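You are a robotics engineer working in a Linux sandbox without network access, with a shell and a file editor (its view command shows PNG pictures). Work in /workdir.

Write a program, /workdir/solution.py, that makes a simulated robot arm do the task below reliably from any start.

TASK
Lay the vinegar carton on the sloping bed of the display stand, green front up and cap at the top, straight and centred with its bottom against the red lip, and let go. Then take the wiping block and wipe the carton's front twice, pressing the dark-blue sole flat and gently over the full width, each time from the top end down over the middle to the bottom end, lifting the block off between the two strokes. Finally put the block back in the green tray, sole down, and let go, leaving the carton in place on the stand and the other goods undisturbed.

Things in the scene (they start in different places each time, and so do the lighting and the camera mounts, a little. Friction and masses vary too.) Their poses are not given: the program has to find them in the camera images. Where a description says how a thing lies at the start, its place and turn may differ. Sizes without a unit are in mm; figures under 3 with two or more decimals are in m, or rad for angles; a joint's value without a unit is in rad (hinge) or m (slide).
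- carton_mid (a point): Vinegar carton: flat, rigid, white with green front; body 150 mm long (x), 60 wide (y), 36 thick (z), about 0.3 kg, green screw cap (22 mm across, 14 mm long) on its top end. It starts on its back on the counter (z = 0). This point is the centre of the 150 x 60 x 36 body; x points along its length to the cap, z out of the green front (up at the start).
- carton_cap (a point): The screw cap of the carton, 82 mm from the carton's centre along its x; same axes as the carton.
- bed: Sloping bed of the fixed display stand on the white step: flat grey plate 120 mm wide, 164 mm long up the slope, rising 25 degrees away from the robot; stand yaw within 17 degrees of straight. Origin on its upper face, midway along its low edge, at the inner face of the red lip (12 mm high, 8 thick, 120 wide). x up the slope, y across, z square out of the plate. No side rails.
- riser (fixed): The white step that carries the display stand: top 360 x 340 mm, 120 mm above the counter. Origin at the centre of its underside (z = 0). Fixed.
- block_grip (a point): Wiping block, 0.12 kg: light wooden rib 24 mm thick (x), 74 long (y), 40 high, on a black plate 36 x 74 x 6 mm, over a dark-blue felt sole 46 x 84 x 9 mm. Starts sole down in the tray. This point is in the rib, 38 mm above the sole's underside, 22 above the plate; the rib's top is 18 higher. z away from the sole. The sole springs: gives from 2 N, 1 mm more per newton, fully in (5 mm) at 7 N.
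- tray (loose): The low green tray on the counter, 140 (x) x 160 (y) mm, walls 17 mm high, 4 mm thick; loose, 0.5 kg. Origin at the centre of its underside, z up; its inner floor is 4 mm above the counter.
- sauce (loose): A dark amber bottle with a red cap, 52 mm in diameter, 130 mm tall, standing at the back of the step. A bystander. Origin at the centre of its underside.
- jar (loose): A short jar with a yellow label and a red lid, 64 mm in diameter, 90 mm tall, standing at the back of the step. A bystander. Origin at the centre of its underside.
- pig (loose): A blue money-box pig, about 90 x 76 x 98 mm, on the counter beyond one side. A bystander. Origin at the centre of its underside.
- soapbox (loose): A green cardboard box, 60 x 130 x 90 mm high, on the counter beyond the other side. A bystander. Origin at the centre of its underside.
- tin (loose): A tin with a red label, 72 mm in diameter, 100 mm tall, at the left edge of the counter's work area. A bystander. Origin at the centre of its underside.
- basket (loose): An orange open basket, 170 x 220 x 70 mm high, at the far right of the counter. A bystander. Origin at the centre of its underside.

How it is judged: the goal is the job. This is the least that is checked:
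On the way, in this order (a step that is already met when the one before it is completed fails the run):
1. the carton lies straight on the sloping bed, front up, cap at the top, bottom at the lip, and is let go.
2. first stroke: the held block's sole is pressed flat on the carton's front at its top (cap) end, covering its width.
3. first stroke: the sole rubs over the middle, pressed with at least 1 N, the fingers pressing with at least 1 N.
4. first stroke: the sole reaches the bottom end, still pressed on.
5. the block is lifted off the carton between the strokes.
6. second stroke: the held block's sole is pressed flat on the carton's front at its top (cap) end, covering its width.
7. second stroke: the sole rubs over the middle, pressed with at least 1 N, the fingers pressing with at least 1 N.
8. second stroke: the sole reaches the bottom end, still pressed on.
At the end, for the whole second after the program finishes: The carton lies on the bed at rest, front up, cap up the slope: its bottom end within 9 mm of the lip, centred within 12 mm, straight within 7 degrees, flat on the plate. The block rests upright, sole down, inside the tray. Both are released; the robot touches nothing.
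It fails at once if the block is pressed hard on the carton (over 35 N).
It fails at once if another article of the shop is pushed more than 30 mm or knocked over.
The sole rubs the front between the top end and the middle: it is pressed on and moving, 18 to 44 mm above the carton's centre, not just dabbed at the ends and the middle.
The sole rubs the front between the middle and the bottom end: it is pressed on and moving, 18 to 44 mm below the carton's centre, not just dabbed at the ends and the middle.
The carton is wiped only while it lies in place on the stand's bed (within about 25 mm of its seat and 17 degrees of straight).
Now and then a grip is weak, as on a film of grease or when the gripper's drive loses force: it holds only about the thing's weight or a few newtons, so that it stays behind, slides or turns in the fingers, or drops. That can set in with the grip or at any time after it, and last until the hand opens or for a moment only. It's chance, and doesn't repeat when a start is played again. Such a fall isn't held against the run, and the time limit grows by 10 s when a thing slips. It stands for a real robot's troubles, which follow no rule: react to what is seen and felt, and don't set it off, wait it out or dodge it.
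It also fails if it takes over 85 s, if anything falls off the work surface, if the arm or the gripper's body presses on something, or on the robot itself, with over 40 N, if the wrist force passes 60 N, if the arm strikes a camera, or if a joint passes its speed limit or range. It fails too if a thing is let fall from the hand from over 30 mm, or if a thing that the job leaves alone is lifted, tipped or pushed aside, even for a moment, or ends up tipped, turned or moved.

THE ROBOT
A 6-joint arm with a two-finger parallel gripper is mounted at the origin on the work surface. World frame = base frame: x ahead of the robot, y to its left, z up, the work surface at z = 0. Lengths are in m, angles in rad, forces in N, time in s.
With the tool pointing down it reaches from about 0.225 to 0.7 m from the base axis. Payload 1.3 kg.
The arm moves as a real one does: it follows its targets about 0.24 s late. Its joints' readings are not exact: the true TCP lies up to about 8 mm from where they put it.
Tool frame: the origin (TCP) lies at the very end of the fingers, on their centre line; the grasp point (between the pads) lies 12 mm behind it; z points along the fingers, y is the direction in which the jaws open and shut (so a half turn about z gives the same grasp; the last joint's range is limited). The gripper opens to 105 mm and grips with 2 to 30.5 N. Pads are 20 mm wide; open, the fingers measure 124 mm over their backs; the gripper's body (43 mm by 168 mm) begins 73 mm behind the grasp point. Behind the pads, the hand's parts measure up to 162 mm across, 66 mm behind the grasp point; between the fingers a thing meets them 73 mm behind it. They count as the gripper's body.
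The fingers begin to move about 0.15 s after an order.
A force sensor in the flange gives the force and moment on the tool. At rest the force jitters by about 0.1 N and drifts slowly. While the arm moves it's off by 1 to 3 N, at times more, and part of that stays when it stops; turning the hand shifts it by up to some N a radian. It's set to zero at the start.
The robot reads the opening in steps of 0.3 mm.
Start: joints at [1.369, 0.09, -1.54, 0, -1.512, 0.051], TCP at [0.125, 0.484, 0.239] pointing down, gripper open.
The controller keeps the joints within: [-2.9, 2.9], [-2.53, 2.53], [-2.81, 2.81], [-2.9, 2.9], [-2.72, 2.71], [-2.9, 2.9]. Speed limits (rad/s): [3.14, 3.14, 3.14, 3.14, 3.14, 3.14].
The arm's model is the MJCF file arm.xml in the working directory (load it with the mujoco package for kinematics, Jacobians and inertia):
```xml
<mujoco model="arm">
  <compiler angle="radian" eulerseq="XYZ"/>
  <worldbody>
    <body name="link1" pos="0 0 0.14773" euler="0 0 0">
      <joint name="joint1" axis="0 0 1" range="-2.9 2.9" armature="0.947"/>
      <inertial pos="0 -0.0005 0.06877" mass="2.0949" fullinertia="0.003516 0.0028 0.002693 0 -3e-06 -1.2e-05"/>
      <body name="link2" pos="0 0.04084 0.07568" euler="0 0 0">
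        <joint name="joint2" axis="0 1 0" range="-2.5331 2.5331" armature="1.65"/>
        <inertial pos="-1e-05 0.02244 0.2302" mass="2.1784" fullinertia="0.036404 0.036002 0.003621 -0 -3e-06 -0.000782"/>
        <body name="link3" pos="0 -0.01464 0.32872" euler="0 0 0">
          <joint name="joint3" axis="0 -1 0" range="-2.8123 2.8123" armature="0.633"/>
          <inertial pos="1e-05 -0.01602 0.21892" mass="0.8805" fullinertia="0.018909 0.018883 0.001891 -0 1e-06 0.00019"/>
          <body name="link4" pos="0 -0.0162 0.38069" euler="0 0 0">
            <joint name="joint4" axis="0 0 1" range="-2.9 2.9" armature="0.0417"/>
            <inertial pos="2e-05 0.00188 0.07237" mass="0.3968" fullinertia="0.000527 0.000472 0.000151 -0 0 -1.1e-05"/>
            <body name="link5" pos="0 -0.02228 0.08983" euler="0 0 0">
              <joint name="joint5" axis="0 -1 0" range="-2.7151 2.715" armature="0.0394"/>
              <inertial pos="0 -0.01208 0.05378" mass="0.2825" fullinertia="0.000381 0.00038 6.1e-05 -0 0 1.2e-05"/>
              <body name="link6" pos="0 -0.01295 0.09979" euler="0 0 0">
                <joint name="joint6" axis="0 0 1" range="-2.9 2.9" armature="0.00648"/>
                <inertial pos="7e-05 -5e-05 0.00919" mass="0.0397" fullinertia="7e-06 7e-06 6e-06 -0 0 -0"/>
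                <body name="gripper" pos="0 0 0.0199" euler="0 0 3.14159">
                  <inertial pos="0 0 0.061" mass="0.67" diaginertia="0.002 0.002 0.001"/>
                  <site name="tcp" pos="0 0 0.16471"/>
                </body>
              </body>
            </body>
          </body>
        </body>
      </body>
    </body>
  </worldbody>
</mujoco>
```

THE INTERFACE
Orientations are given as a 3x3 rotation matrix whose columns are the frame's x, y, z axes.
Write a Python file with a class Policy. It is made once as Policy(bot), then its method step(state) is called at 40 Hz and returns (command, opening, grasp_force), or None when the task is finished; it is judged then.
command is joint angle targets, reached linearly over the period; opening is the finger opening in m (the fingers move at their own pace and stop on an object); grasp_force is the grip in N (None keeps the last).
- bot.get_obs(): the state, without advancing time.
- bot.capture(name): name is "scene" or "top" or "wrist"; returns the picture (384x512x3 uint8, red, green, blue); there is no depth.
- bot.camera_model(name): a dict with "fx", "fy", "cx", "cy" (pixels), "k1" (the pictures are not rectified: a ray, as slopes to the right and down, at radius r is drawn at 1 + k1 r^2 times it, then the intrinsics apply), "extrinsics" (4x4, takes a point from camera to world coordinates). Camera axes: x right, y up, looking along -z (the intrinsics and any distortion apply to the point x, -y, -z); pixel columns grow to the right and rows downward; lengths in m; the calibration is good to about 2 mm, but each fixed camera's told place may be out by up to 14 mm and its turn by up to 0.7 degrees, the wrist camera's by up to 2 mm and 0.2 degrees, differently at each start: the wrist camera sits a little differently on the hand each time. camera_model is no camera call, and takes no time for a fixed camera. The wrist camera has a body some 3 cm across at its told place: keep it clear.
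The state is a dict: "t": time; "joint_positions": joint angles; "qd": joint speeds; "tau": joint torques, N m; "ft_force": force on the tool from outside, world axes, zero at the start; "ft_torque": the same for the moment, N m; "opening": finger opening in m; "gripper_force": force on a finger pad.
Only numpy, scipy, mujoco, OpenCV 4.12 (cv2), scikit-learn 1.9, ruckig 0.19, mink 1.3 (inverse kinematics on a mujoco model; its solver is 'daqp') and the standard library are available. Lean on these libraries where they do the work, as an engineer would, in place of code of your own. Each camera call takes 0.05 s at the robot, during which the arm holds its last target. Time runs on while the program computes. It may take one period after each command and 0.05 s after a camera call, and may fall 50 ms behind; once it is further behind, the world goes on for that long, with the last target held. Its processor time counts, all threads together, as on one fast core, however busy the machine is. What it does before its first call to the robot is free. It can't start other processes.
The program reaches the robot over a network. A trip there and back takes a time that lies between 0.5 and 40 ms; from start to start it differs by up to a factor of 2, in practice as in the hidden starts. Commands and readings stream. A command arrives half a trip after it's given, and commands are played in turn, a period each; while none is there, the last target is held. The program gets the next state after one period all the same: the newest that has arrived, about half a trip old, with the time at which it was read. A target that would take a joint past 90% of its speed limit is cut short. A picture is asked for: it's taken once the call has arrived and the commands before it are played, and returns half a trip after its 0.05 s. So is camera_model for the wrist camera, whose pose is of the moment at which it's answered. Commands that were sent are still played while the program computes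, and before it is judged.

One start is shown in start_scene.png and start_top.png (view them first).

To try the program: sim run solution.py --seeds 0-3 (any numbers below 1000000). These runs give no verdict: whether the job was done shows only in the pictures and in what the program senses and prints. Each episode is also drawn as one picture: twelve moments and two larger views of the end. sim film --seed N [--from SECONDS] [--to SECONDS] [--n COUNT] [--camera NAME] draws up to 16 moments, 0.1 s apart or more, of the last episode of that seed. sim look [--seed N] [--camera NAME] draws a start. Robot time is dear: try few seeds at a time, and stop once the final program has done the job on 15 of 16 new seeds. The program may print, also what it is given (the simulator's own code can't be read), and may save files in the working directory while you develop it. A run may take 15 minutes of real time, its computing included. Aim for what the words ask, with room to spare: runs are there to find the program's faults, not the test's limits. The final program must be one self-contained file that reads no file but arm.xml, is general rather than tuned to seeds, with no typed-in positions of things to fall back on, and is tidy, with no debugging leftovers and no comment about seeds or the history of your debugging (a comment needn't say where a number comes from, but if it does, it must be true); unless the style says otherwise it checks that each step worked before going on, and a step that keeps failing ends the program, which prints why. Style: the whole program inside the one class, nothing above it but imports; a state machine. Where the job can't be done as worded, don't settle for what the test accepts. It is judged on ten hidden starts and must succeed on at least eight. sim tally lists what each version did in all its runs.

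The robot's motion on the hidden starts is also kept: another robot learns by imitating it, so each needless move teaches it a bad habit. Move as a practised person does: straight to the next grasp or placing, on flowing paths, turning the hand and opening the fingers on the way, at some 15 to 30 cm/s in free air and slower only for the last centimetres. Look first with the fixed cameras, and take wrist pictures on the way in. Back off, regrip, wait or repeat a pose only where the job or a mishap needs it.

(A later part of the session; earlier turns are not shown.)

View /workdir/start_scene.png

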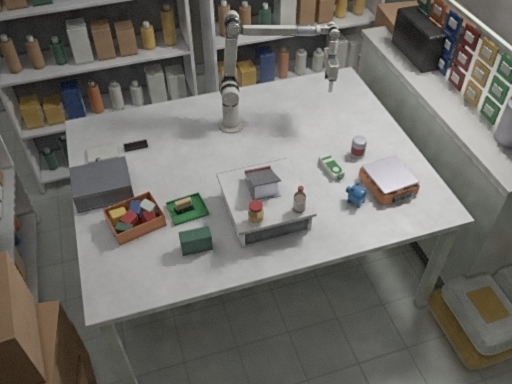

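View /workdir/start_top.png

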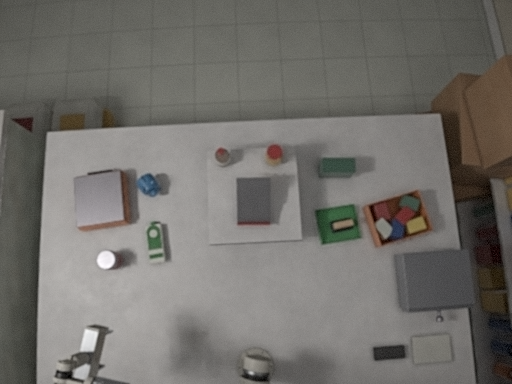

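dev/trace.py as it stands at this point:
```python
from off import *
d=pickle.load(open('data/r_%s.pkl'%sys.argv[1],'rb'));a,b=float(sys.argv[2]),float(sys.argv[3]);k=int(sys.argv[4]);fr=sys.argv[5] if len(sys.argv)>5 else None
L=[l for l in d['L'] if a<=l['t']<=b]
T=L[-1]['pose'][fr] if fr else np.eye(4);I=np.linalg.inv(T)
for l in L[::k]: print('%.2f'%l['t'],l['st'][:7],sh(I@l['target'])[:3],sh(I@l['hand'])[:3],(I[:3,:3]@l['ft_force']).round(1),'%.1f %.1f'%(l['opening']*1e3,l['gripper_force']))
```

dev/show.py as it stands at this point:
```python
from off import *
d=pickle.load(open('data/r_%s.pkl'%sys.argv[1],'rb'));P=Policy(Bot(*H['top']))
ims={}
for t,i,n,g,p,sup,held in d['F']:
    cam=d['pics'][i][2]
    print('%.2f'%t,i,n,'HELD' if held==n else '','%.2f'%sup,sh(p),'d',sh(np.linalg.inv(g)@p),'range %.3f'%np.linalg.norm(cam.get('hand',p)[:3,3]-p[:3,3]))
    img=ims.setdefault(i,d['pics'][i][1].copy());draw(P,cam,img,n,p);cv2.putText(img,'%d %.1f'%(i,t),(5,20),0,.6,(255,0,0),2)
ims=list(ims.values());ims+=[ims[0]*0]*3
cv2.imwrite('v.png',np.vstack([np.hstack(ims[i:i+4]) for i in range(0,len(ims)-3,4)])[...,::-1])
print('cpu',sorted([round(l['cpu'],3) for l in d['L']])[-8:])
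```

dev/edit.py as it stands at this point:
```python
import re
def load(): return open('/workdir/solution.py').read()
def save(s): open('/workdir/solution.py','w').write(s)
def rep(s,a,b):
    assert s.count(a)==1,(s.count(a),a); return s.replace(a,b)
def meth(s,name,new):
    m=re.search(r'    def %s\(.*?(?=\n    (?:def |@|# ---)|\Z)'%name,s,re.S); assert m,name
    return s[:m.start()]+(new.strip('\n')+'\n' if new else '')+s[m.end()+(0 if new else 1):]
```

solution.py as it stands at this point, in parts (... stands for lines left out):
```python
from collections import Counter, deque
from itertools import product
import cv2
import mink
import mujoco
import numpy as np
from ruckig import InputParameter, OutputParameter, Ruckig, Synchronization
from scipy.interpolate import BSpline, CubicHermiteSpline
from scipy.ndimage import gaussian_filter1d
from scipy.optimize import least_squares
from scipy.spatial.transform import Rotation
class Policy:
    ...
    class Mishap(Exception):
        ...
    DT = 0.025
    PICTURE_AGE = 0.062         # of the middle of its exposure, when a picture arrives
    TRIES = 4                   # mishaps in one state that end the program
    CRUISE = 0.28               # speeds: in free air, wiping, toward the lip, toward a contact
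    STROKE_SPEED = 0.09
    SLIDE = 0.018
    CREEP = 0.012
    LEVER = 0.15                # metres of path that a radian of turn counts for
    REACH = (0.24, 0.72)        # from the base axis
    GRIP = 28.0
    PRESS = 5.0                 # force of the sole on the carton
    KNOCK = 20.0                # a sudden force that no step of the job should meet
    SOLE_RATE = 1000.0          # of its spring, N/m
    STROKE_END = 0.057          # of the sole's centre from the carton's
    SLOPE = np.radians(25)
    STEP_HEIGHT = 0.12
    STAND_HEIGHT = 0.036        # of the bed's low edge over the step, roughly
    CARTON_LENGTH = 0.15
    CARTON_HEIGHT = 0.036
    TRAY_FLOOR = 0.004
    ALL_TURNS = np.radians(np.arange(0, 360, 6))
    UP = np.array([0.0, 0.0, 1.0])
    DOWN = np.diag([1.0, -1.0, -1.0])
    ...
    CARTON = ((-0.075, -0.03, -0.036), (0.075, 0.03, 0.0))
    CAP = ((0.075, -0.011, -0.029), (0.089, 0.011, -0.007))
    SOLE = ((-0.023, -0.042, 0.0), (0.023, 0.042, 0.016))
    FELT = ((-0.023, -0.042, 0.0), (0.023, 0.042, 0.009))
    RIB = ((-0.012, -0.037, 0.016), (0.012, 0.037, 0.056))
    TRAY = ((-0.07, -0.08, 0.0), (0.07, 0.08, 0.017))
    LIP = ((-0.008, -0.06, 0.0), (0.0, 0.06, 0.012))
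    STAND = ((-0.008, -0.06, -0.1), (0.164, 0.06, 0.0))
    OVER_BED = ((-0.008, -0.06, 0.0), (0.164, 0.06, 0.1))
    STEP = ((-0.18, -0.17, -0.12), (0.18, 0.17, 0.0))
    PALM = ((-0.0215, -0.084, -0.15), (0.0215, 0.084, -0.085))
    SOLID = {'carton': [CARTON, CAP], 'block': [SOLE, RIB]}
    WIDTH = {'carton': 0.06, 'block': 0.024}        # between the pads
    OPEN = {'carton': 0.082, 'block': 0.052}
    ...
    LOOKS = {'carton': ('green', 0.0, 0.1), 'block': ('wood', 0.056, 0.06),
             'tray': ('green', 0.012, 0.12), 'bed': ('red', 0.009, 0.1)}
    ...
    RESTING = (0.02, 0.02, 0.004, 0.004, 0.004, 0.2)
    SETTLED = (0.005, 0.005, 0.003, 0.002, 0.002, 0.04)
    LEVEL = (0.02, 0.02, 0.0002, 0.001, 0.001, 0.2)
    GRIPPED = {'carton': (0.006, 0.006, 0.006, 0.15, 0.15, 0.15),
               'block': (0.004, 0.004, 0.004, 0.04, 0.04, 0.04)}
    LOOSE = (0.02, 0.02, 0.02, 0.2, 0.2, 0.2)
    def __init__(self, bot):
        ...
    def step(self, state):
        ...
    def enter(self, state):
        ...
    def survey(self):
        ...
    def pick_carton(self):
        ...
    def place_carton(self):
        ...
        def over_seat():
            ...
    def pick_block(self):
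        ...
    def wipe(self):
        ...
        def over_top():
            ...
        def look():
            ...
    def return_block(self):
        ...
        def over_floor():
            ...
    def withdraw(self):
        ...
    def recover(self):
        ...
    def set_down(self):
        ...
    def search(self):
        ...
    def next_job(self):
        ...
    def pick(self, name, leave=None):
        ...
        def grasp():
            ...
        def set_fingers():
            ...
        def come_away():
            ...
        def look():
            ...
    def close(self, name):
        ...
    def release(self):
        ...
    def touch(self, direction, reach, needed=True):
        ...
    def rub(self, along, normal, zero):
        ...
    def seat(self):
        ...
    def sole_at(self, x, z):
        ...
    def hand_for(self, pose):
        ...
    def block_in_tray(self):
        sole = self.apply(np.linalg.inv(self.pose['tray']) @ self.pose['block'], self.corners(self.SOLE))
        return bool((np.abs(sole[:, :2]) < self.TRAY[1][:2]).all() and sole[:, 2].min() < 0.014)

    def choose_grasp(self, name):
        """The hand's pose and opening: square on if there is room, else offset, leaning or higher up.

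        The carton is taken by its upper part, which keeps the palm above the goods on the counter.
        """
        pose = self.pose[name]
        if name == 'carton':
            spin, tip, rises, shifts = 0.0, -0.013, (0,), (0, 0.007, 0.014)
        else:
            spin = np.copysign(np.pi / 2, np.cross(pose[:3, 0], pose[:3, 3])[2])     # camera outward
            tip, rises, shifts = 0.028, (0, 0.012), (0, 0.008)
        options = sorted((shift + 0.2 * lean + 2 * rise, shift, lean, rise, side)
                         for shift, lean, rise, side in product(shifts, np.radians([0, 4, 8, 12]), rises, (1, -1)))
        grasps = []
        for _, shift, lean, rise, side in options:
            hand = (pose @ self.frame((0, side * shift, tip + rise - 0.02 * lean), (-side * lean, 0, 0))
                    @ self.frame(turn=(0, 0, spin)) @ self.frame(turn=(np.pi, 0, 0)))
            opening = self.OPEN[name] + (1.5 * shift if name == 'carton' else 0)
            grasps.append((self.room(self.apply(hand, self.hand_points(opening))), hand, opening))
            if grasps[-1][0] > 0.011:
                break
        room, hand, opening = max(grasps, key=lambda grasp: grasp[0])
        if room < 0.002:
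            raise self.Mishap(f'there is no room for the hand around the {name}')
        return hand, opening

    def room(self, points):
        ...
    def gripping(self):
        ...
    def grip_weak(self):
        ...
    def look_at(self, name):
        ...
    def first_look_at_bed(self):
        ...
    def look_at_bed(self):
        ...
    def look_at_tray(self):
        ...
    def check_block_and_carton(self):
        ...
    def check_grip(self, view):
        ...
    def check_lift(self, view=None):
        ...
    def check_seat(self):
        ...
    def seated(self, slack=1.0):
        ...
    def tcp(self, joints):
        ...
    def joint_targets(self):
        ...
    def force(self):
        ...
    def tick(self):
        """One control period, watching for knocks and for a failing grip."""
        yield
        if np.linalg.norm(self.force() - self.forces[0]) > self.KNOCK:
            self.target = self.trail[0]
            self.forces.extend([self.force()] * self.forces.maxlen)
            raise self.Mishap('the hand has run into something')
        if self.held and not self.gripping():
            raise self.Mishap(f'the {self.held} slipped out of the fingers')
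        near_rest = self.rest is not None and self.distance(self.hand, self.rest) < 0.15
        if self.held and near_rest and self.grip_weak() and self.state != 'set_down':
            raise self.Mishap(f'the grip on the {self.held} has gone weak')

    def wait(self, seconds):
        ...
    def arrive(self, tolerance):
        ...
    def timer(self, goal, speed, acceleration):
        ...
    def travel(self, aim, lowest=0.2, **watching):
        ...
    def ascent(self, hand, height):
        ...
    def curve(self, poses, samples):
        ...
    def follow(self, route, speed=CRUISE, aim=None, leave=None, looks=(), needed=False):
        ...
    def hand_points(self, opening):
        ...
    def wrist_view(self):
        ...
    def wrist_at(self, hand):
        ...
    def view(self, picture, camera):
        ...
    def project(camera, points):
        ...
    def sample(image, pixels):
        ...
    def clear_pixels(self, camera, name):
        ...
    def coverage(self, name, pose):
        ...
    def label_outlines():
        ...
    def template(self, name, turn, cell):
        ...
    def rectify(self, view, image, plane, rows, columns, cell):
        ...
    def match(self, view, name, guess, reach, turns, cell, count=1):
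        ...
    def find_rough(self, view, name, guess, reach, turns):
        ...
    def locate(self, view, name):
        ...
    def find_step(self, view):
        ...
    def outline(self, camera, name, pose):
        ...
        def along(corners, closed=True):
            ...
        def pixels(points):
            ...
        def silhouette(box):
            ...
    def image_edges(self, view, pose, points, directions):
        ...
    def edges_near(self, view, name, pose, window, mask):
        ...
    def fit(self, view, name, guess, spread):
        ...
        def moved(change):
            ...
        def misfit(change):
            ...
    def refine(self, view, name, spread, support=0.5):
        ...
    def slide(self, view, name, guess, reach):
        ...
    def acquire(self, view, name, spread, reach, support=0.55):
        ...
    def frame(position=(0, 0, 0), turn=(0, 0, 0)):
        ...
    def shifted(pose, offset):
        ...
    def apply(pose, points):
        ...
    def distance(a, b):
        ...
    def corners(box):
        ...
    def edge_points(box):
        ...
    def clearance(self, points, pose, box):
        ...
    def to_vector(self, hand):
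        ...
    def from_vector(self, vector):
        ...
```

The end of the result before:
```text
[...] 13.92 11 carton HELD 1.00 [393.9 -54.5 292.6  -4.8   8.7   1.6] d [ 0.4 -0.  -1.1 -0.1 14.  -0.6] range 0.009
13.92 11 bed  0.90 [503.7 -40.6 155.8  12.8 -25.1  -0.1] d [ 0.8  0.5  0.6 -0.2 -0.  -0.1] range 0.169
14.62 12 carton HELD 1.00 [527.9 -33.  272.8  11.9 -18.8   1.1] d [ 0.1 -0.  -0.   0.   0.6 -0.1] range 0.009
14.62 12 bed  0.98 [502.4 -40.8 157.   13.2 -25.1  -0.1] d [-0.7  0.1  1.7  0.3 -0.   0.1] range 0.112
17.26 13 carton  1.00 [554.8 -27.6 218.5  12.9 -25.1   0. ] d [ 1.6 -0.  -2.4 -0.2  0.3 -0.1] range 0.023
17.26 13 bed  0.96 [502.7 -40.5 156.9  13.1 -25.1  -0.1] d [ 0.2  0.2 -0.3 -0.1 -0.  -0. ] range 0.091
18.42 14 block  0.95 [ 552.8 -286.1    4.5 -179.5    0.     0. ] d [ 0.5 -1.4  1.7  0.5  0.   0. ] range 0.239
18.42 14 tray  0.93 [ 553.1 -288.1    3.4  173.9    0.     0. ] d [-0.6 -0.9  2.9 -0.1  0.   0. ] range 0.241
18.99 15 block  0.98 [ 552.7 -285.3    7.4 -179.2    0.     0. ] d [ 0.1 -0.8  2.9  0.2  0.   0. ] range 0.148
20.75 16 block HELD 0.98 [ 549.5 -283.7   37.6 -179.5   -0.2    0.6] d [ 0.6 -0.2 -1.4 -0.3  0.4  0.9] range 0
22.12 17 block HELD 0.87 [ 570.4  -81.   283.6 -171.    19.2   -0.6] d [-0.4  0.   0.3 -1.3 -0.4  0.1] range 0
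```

```bash
cd /workdir; python dev/trace.py 554+296 12.2 16.8 4;  python dev/sum.py 554+296 499-323; for k in 499-323 492-355 525-235 534+302; do python dev/show.py $k | grep "carton HELD" | head -3; done
```

```text
12.21 pick_ca [352.7 -57.3  21.3] [353.  -57.2  22. ] [ 2.1 -3.1  2.1] 59.9 28.0
12.31 place_c [352.7 -57.3  21.8] [353.  -57.2  21.9] [ 1.5 -2.9  3.2] 59.9 28.0
12.41 place_c [352.7 -57.3  27.5] [353.  -57.2  21.9] [ 1.1 -2.6  4.1] 59.9 28.0
12.51 place_c [352.7 -57.3  40.2] [353.  -57.2  21.9] [ 1.9 -2.9  2.8] 59.9 28.0
12.61 place_c [352.7 -57.3  59.9] [350.  -56.8  22.4] [ 1.6 -3.1 -4.3] 59.9 27.9
12.71 place_c [352.7 -57.3  86. ] [347.1 -56.4  29.1] [ 2.  -3.8 -4.6] 59.6 28.0
12.81 place_c [352.7 -57.3 114. ] [347.4 -56.3  43.8] [ 2.6 -4.  -4. ] 59.6 28.0
12.98 place_c [351.7 -56.8 143. ] [350.  -56.6  81.5] [ 2.6 -3.5 -3.1] 59.6 28.0
13.08 place_c [350.9 -56.8 171.8] [349.8 -56.7  99.9] [ 2.8 -3.8 -3.7] 59.6 28.0
13.18 place_c [350.9 -56.8 199.8] [347.6 -57.1 119.8] [ 2. -4. -8.] 59.6 28.0
13.28 place_c [352.3 -56.6 227.8] [347.1 -57.4 144.7] [ 0.5 -3.6 -5.5] 59.6 28.0
13.38 place_c [358.8 -55.8 254.6] [349.3 -57.6 172.8] [ 1.9 -4.3 -4.1] 59.6 28.0
13.48 place_c [372.5 -54.1 277.7] [351.3 -57.6 200.8] [ 1.6 -3.9 -3.7] 59.6 28.0
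13.58 place_c [392.7 -51.7 293. ] [356.2 -57.2 227.6] [ 1.3 -3.3 -3.1] 59.6 28.0
13.68 place_c [416.3 -48.8 300.3] [366.  -56.5 253.5] [ 1.1 -4.7 -2.4] 59.6 28.0
13.78 place_c [440.6 -45.8 301.8] [380.6 -54.9 274.1] [ 1.7 -3.7 -3.6] 59.6 28.0
13.97 place_c [465.6 -42.4 301.3] [416.6 -50.4 292.4] [ 3.  -3.  -3.3] 59.6 28.0
14.07 place_c [491.1 -38.9 300.2] [432.3 -48.4 295.6] [ 0.  -3.1 -2.8] 59.6 28.0
14.17 place_c [515.4 -35.6 293.2] [450.7 -45.1 296.8] [ 0.7 -3.5 -3. ] 59.6 28.0
14.27 place_c [535.  -32.5 277.9] [473.8 -40.7 297.8] [ 0.6 -2.7 -1.8] 59.6 28.0
14.37 place_c [544.3 -30.3 258.1] [498.1 -37.  293.2] [ 0.4 -2.3 -1.7] 59.6 28.0
14.47 place_c [551.6 -28.7 242.2] [517.9 -33.5 280. ] [ 0.4 -3.5 -2. ] 59.6 28.0
14.65 place_c [556.8 -27.3 230.5] [540.1 -29.4 253.2] [-0.7 -3.3 -2.3] 59.6 28.0
14.75 place_c [559.1 -26.4 223.9] [546.7 -29.  244. ] [-1.5 -2.8 -2.1] 59.6 28.0
14.85 place_c [560.7 -26.1 220.2] [551.6 -28.5 236.5] [-0.7 -3.4 -2.4] 59.6 28.0
14.95 place_c [561.2 -25.9 219.1] [555.1 -27.9 229.5] [-1.2 -2.9 -2.4] 59.6 28.0
15.05 place_c [561.7 -25.8 218. ] [557.7 -27.7 224.4] [-1.  -3.2 -2.9] 59.6 28.0
15.15 place_c [562.2 -25.7 216.9] [559.5 -27.4 221.5] [-1.1 -3.  -2.2] 59.6 28.0
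15.25 place_c [562.7 -25.6 215.8] [560.8 -26.9 219.7] [-1.  -3.1 -1.9] 59.6 28.0
15.35 place_c [563.2 -25.5 214.8] [561.6 -26.3 218.3] [-1.6 -3.2 -2. ] 59.6 28.0
15.45 place_c [563.7 -25.4 213.7] [562.2 -25.9 217. ] [-1.1 -3.1 -2. ] 59.6 28.0
15.55 place_c [564.2 -25.2 212.6] [562.8 -25.7 215.8] [-1.  -3.4 -2.1] 59.6 28.0
15.65 place_c [564.7 -25.1 211.5] [563.3 -25.5 214.6] [-1.1 -2.8 -2.2] 59.6 28.0
15.75 place_c [562.9 -25.6 214.9] [563.8 -25.4 214. ] [-6.3 -3.7  2.6] 59.6 28.0
15.85 place_c [561.3 -26.  214.2] [564.3 -25.5 214.2] [-8.9 -3.7  5.3] 59.6 28.0
15.95 place_c [559.8 -26.3 213.4] [564.3 -25.5 214.2] [-8.7 -3.6  4.9] 59.6 28.0
16.05 place_c [558.2 -26.7 212.7] [564.2 -25.4 214.2] [-2.3 -4.3  3.3] 59.6 28.0
16.15 place_c [556.6 -27.1 211.9] [563.  -25.1 213.7] [-1.4 -3.8  2.3] 59.6 28.0
16.25 place_c [555.  -27.5 211.1] [560.6 -25.2 212.6] [-1.4 -3.2  1.7] 59.6 28.0
16.35 place_c [553.4 -27.8 210.4] [558.7 -25.8 212.2] [ 3.6 -2.3  1.1] 59.6 28.0
16.45 place_c [557.6 -26.1 212.1] [557.8 -26.  213.3] [ 5.9 -1.4  1. ] 59.6 28.0
16.55 place_c [557.6 -26.1 212.1] [557.6 -26.1 213.6] [ 5.7 -1.6  0.7] 59.6 28.0
16.65 pick_bl [557.5 -26.1 212.3] [556.7 -26.  212.3] [-1.1 -3.   0.4] 73.7 0.0
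16.75 pick_bl [555.9 -26.5 215.9] [556.8 -26.  212.3] [-0.7 -2.8  1.2] 81.0 0.0
554+296 seat [[-0.2, 0.8, -3.0, -0.2], [0.0, 4.0, -1.7, -0.2], [2.0, 1.9, -3.3, 0.3]] stepgap 28 {'carton': 0.0, 'cartonH': np.float64(0.56), 'bed': np.float64(0.9), 'block': np.float64(0.95), 'tray': np.float64(0.93), 'blockH': np.float64(0.87)}
    x 58..-59 y 1.3 F 3.1..6.4 tilt 0.5
    x 58..-58 y 0.8 F 3.7..5.7 tilt 0.3
    block [-0.8  0.9  2.4  0.3  0.1  0. ]
499-323 seat [[-1.3, -0.4, -3.7, 0.0], [-0.5, -2.8, -4.2, -0.1], [2.4, -3.0, -6.3, -0.1]] stepgap 14 {'carton': np.float64(1.0), 'cartonH': np.float64(1.0), 'bed': np.float64(0.84), 'block': np.float64(0.79), 'tray': np.float64(0.94), 'blockH': np.float64(0.79)}
    x 58..-58 y 2.0 F 4.6..6.7 tilt 0.3
    x 58..-58 y 1.4 F 4.1..5.6 tilt 0.4
    block [ 0.1 -1.9  1.5 -0.5  0.1 -0.1]
5.97 3 carton HELD 1.00 [ 499.2 -328.1   73.1    4.7    0.3    0.2] d [ 0.7  1.1  3.3  0.1 -0.5 -0.4] range 0.016
7.47 4 carton HELD 1.00 [ 563.1 -144.   310.1   -1.3  -13.8   -0.8] d [ 0.   0.  -0.   0.   0.1 -0.1] range 0.016
8.16 5 carton HELD 1.00 [622.7  -9.6 283.1  -5.7 -24.5   0. ] d [-0.  0. -0. -0.  0.  0.] range 0.016
5.92 3 carton HELD 1.00 [ 485.8 -350.    68.4   16.2    0.     0.1] d [ 0.5  0.8  2.4 -0.  -0.5 -0.6] range 0.015
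9.88 5 carton HELD 1.00 [ 477.7 -352.7   68.4   18.6    0.1    0.2] d [ 0.8  0.6  5.1 -0.1 -1.4  0.5] range 0.017
11.42 6 carton HELD 1.00 [ 536.1 -167.8  310.5   14.7  -14.3   -0.9] d [ 0.   0.   0.   0.   0.1 -0. ] range 0.017
5.76 3 carton HELD 1.00 [ 518.8 -268.4   73.4   -4.1   -0.    -0.1] d [ 1.   0.   0.7  0.1 -0.8 -0.4] range 0.013
7.19 4 carton HELD 1.00 [550.1 -94.6 310.1  -5.3 -13.3  -0.3] d [ 0.   0.   0.   0.   0.1 -0. ] range 0.013
7.88 5 carton HELD 1.00 [593.8  41.3 281.8  -7.3 -24.4   0. ] d [ 0.  -0.  -0.  -0.   0.2  0. ] range 0.013
8.68 5 carton HELD 1.00 [539.1 329.6  72.9  28.1   0.    0.3] d [-0.   1.  -0.2  0.   0.4  0.1] range 0.011
10.04 6 carton HELD 1.00 [572.3 183.5 305.4  17.  -13.   -0.5] d [-1.4 -0.  -3.8 -0.1  1.9  0.1] range 0.007
10.58 7 carton HELD 1.00 [606.1  92.5 279.5   9.9 -23.9  -0.1] d [-0.1  0.  -0.1 -0.   0.1 -0.1] range 0.007
```

```bash
cd /workdir; cat > dev/e10.py <<'E'
from edit import *
s=load()
s=rep(s,"0.0, -0.013, (0,)","0.0, -0.017, (0,)")
s=rep(s,"The carton is taken by its upper part,","The carton is taken by its upper half,")
s=rep(s,"GRIP = 28.0","GRIP = 30.0")
s=rep(s,"""        if self.held and not self.gripping():
""","""        if self.held and not self.gripping():
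            self.target = self.shifted(self.hand, 0.02 * self.UP)
""")
save(s)
E
python dev/e10.py; sim run solution.py --seeds 2000-2007
```

```text
seed 2000: ran (28.51 s, 0.2 s of it while the program computed)
  peaks (forces smoothed over 0.04 s; joint_speed as a share of its limit): {'wrist_N': 8.78, 'joint_speed': 0.39}
  printed:
    Done after 27.2 s.
seed 2001: ran (29.16 s, 0.12 s of it while the program computed)
  peaks (forces smoothed over 0.04 s; joint_speed as a share of its limit): {'wrist_N': 9.07, 'joint_speed': 0.32}
  printed:
    Done after 27.8 s.
seed 2002: ran (26.3 s, 0.12 s of it while the program computed)
  peaks (forces smoothed over 0.04 s; joint_speed as a share of its limit): {'wrist_N': 8.9, 'joint_speed': 0.28}
  printed:
    Done after 25.0 s.
seed 2003: ran (27.26 s, 0.08 s of it while the program computed)
  peaks (forces smoothed over 0.04 s; joint_speed as a share of its limit): {'wrist_N': 8.95, 'joint_speed': 0.31}
  printed:
    Done after 25.9 s.
seed 2004: ran (27.91 s, 0.1 s of it while the program computed)
  peaks (forces smoothed over 0.04 s; joint_speed as a share of its limit): {'wrist_N': 7.32, 'joint_speed': 0.22}
  printed:
    Done after 26.6 s.
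seed 2005: ran (29.42 s, 0.19 s of it while the program computed)
  peaks (forces smoothed over 0.04 s; joint_speed as a share of its limit): {'wrist_N': 9.03, 'joint_speed': 0.28}
  printed:
    Done after 28.1 s.
seed 2006: ran (26.87 s, 0.11 s of it while the program computed)
  peaks (forces smoothed over 0.04 s; joint_speed as a share of its limit): {'wrist_N': 9.4, 'joint_speed': 0.24}
  printed:
    Done after 25.6 s.
seed 2007: ran (27.42 s, 0.22 s of it while the program computed)
  peaks (forces smoothed over 0.04 s; joint_speed as a share of its limit): {'wrist_N': 5.67, 'joint_speed': 0.3}
  printed:
    Done after 26.1 s.
seed 2000 drawn, picture: /workdir/pics/film_43_2000.png
seed 2001 drawn, picture: /workdir/pics/film_43_2001.png
seed 2002 drawn, picture: /workdir/pics/film_43_2002.png
seed 2003 drawn, picture: /workdir/pics/film_43_2003.png
seed 2004 drawn, picture: /workdir/pics/film_43_2004.png
seed 2005 drawn, picture: /workdir/pics/film_43_2005.png
seed 2006 drawn, picture: /workdir/pics/film_43_2006.png
seed 2007 drawn, picture: /workdir/pics/film_43_2007.png
8 run
```

View /workdir/pics/film_43_2000.png

```bash
cd /workdir; f=$(sim film --seed 2007 --from 7 --to 24 --n 16 --camera wrist | awk '{print $2}'); cp $f v2.png; sim run solution.py --seeds 2008-2015
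```

View /workdir/v2.png

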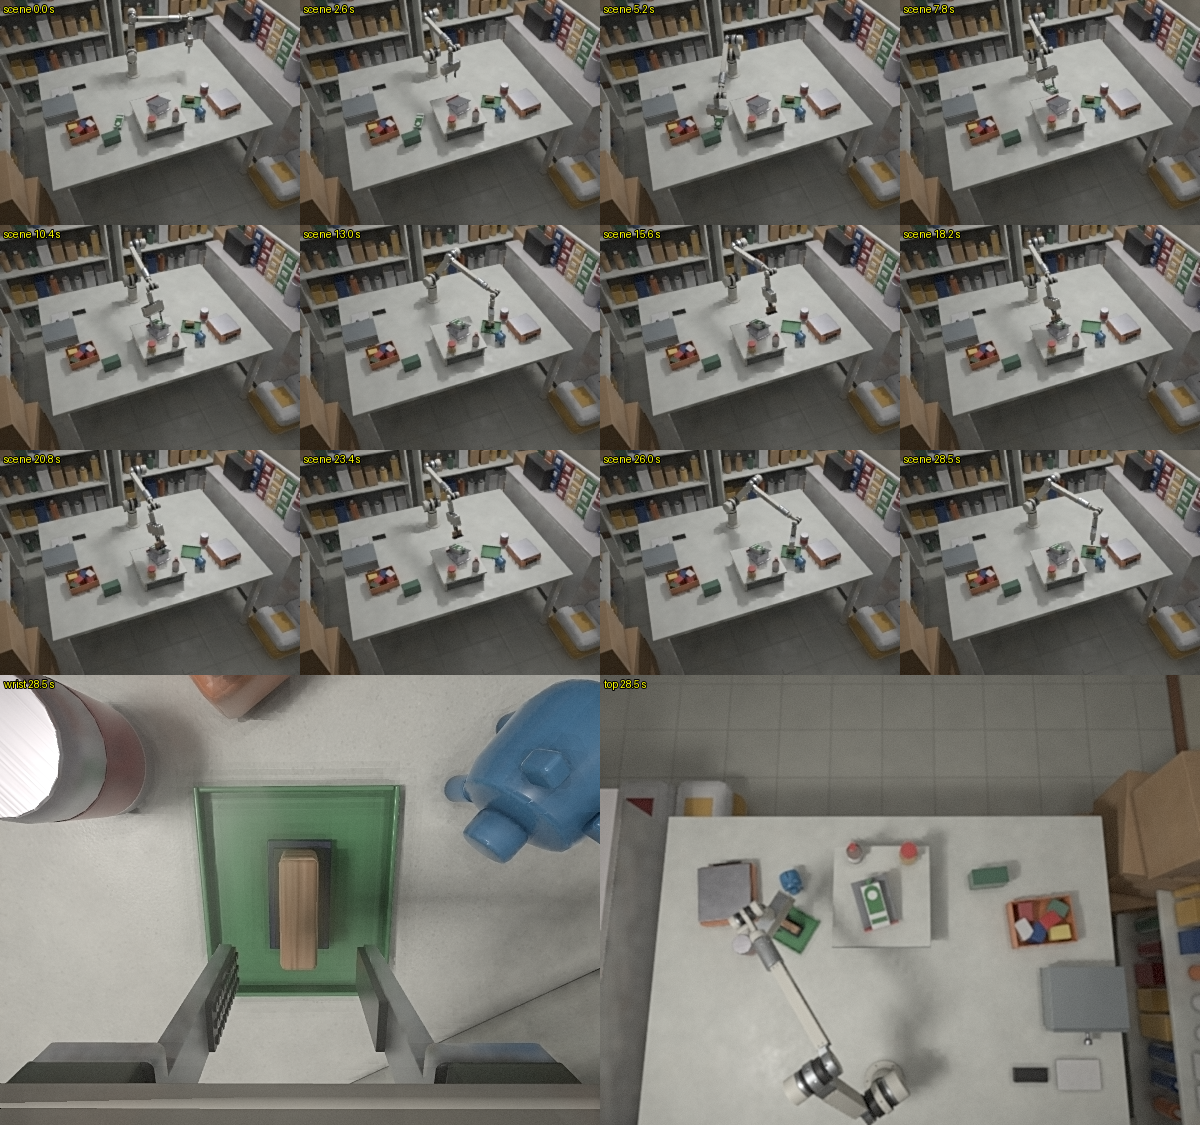

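```text
seed 2008: ran (28.98 s, 0.17 s of it while the program computed)
  peaks (forces smoothed over 0.04 s; joint_speed as a share of its limit): {'wrist_N': 9.45, 'joint_speed': 0.26}
  printed:
    Done after 27.7 s.
seed 2009: ran (28.98 s, 0.38 s of it while the program computed)
  peaks (forces smoothed over 0.04 s; joint_speed as a share of its limit): {'wrist_N': 8.08, 'joint_speed': 0.28}
  printed:
    Done after 27.7 s.
seed 2010: ran (27.73 s, 0.23 s of it while the program computed)
  peaks (forces smoothed over 0.04 s; joint_speed as a share of its limit): {'wrist_N': 9.14, 'joint_speed': 0.21}
  printed:
    Done after 26.4 s.
seed 2011: ran (26.54 s, 0.14 s of it while the program computed)
  peaks (forces smoothed over 0.04 s; joint_speed as a share of its limit): {'wrist_N': 7.46, 'joint_speed': 0.24}
  printed:
    Done after 25.2 s.
seed 2012: ran (29.1 s, 0.2 s of it while the program computed)
  peaks (forces smoothed over 0.04 s; joint_speed as a share of its limit): {'wrist_N': 8.91, 'joint_speed': 0.31}
  printed:
    Done after 27.8 s.
seed 2013: ran (28.42 s, 0.12 s of it while the program computed)
  peaks (forces smoothed over 0.04 s; joint_speed as a share of its limit): {'wrist_N': 9.5, 'joint_speed': 0.26}
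  printed:
    Done after 27.1 s.
seed 2014: ran (29.0 s, 0.16 s of it while the program computed)
  peaks (forces smoothed over 0.04 s; joint_speed as a share of its limit): {'wrist_N': 9.39, 'joint_speed': 0.28}
  printed:
    Done after 27.7 s.
seed 2015: ran (30.11 s, 0.12 s of it while the program computed)
  peaks (forces smoothed over 0.04 s; joint_speed as a share of its limit): {'wrist_N': 8.62, 'joint_speed': 0.28}
  printed:
    14.0 s, wipe: the grip on the block has gone weak
    Done after 28.8 s.
seed 2008 drawn, picture: /workdir/pics/film_51_2008.png
seed 2009 drawn, picture: /workdir/pics/film_51_2009.png
seed 2010 drawn, picture: /workdir/pics/film_51_2010.png
seed 2011 drawn, picture: /workdir/pics/film_51_2011.png
seed 2012 drawn, picture: /workdir/pics/film_51_2012.png
seed 2013 drawn, picture: /workdir/pics/film_51_2013.png
seed 2014 drawn, picture: /workdir/pics/film_51_2014.png
seed 2015 drawn, picture: /workdir/pics/film_51_2015.png
8 run
```

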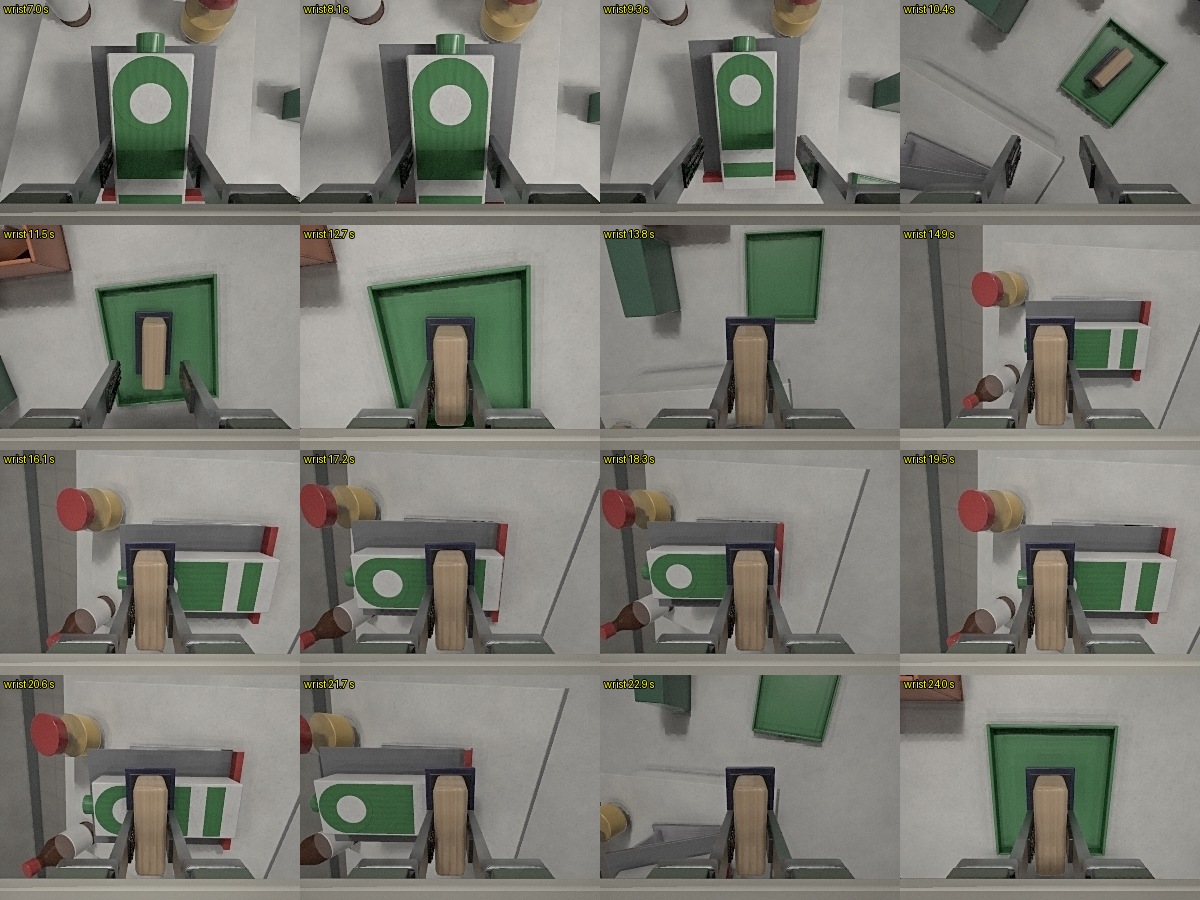

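```bash
cd /workdir; python - <<'E'
import cv2,glob,numpy as np
fs=sorted(glob.glob('pics/film_43_20*')+glob.glob('pics/film_51_20*'));o=[]
for f in fs:
    im=cv2.imread(f);top=im[810:990,670:1110];a=im[60:190,40:270].astype(int);b=im[510:640,940:1170].astype(int)
    df=np.clip(np.abs(cv2.GaussianBlur((a-b).astype('f4'),(0,0),.7))*5,0,255).astype('u1')
    o.append(np.vstack([top,np.hstack([cv2.resize(df,(290,164)),cv2.resize(im[740:1040,160:440],(150,164))])]))
cv2.imwrite('v.png',np.vstack([np.hstack(o[i:i+4]) for i in range(0,16,4)]))
E
sim tally; rm -rf __pycache__; grep -n "print\|open(" solution.py
```

View /workdir/v.png

```text
version 1, dev/probe.py: 8 runs, on seeds 0-7; peak wrist force 0 N, highest fall 0 mm, largest shift of a thing to be left alone 0 mm
version 2, dev/probe2.py: 2 runs, on seeds 0-1; peak wrist force 1 N, highest fall 0 mm, largest shift of a thing to be left alone 0 mm
version 3, dev/logged.py: 1 runs, on seeds 0; peak wrist force 10 N, highest fall 0 mm, largest shift of a thing to be left alone 0 mm
version 4, dev/logged.py: 2 runs, on seeds 0-1; peak wrist force 8 N, highest fall 0 mm, largest shift of a thing to be left alone 0 mm
version 5, dev/logged.py: 4 runs, on seeds 27-28,37,45; peak wrist force 9 N, highest fall 1 mm, largest shift of a thing to be left alone 0 mm
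version 6, dev/logged.py: 8 runs, on seeds 37,100-106; peak wrist force 10 N, highest fall 0 mm, largest shift of a thing to be left alone 0 mm
version 7, dev/logged.py: 4 runs, on seeds 100-103; peak wrist force 61 N, highest fall 162 mm, largest shift of a thing to be left alone 21 mm
version 8, dev/logged.py: 4 runs, on seeds 100-103; peak wrist force 9 N, highest fall 115 mm, largest shift of a thing to be left alone 0 mm
version 9, dev/logged.py: 2 runs, on seeds 105-106; peak wrist force 25 N, highest fall 101 mm, largest shift of a thing to be left alone 0 mm
version 10, solution.py as it stands: 16 runs, on seeds 2000-2015; peak wrist force 10 N, highest fall 0 mm, largest shift of a thing to be left alone 0 mm
124:                print(f"{state['t']:.1f} s, {self.state}: {mishap}")
129:                    print(f'Giving up: {self.state} keeps failing.')
280:            print(f'Giving up: the {name} does not lie right side up anywhere within reach.')
297:        print(f"Done after {self.obs['t']:.1f} s.")
```

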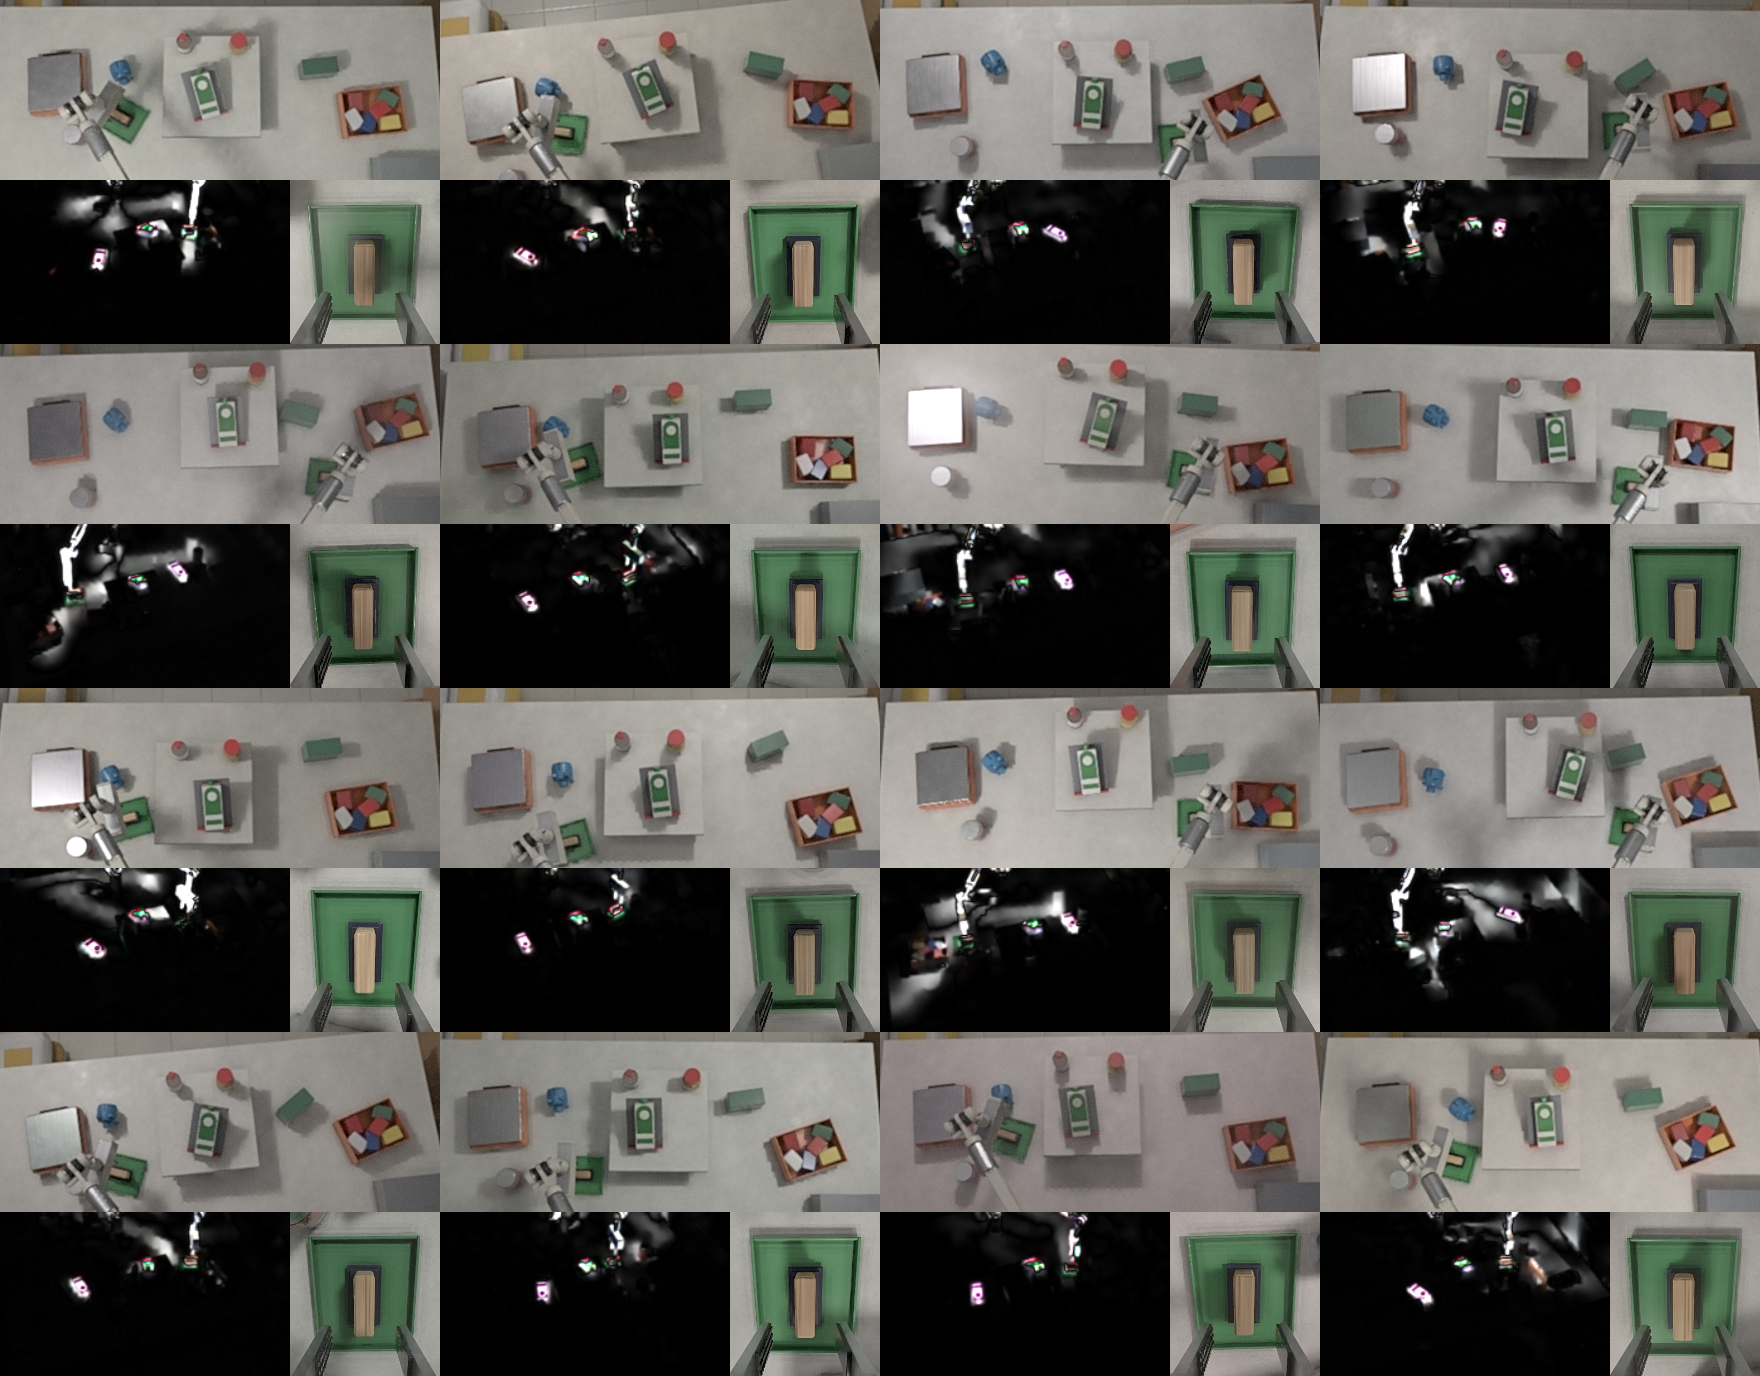

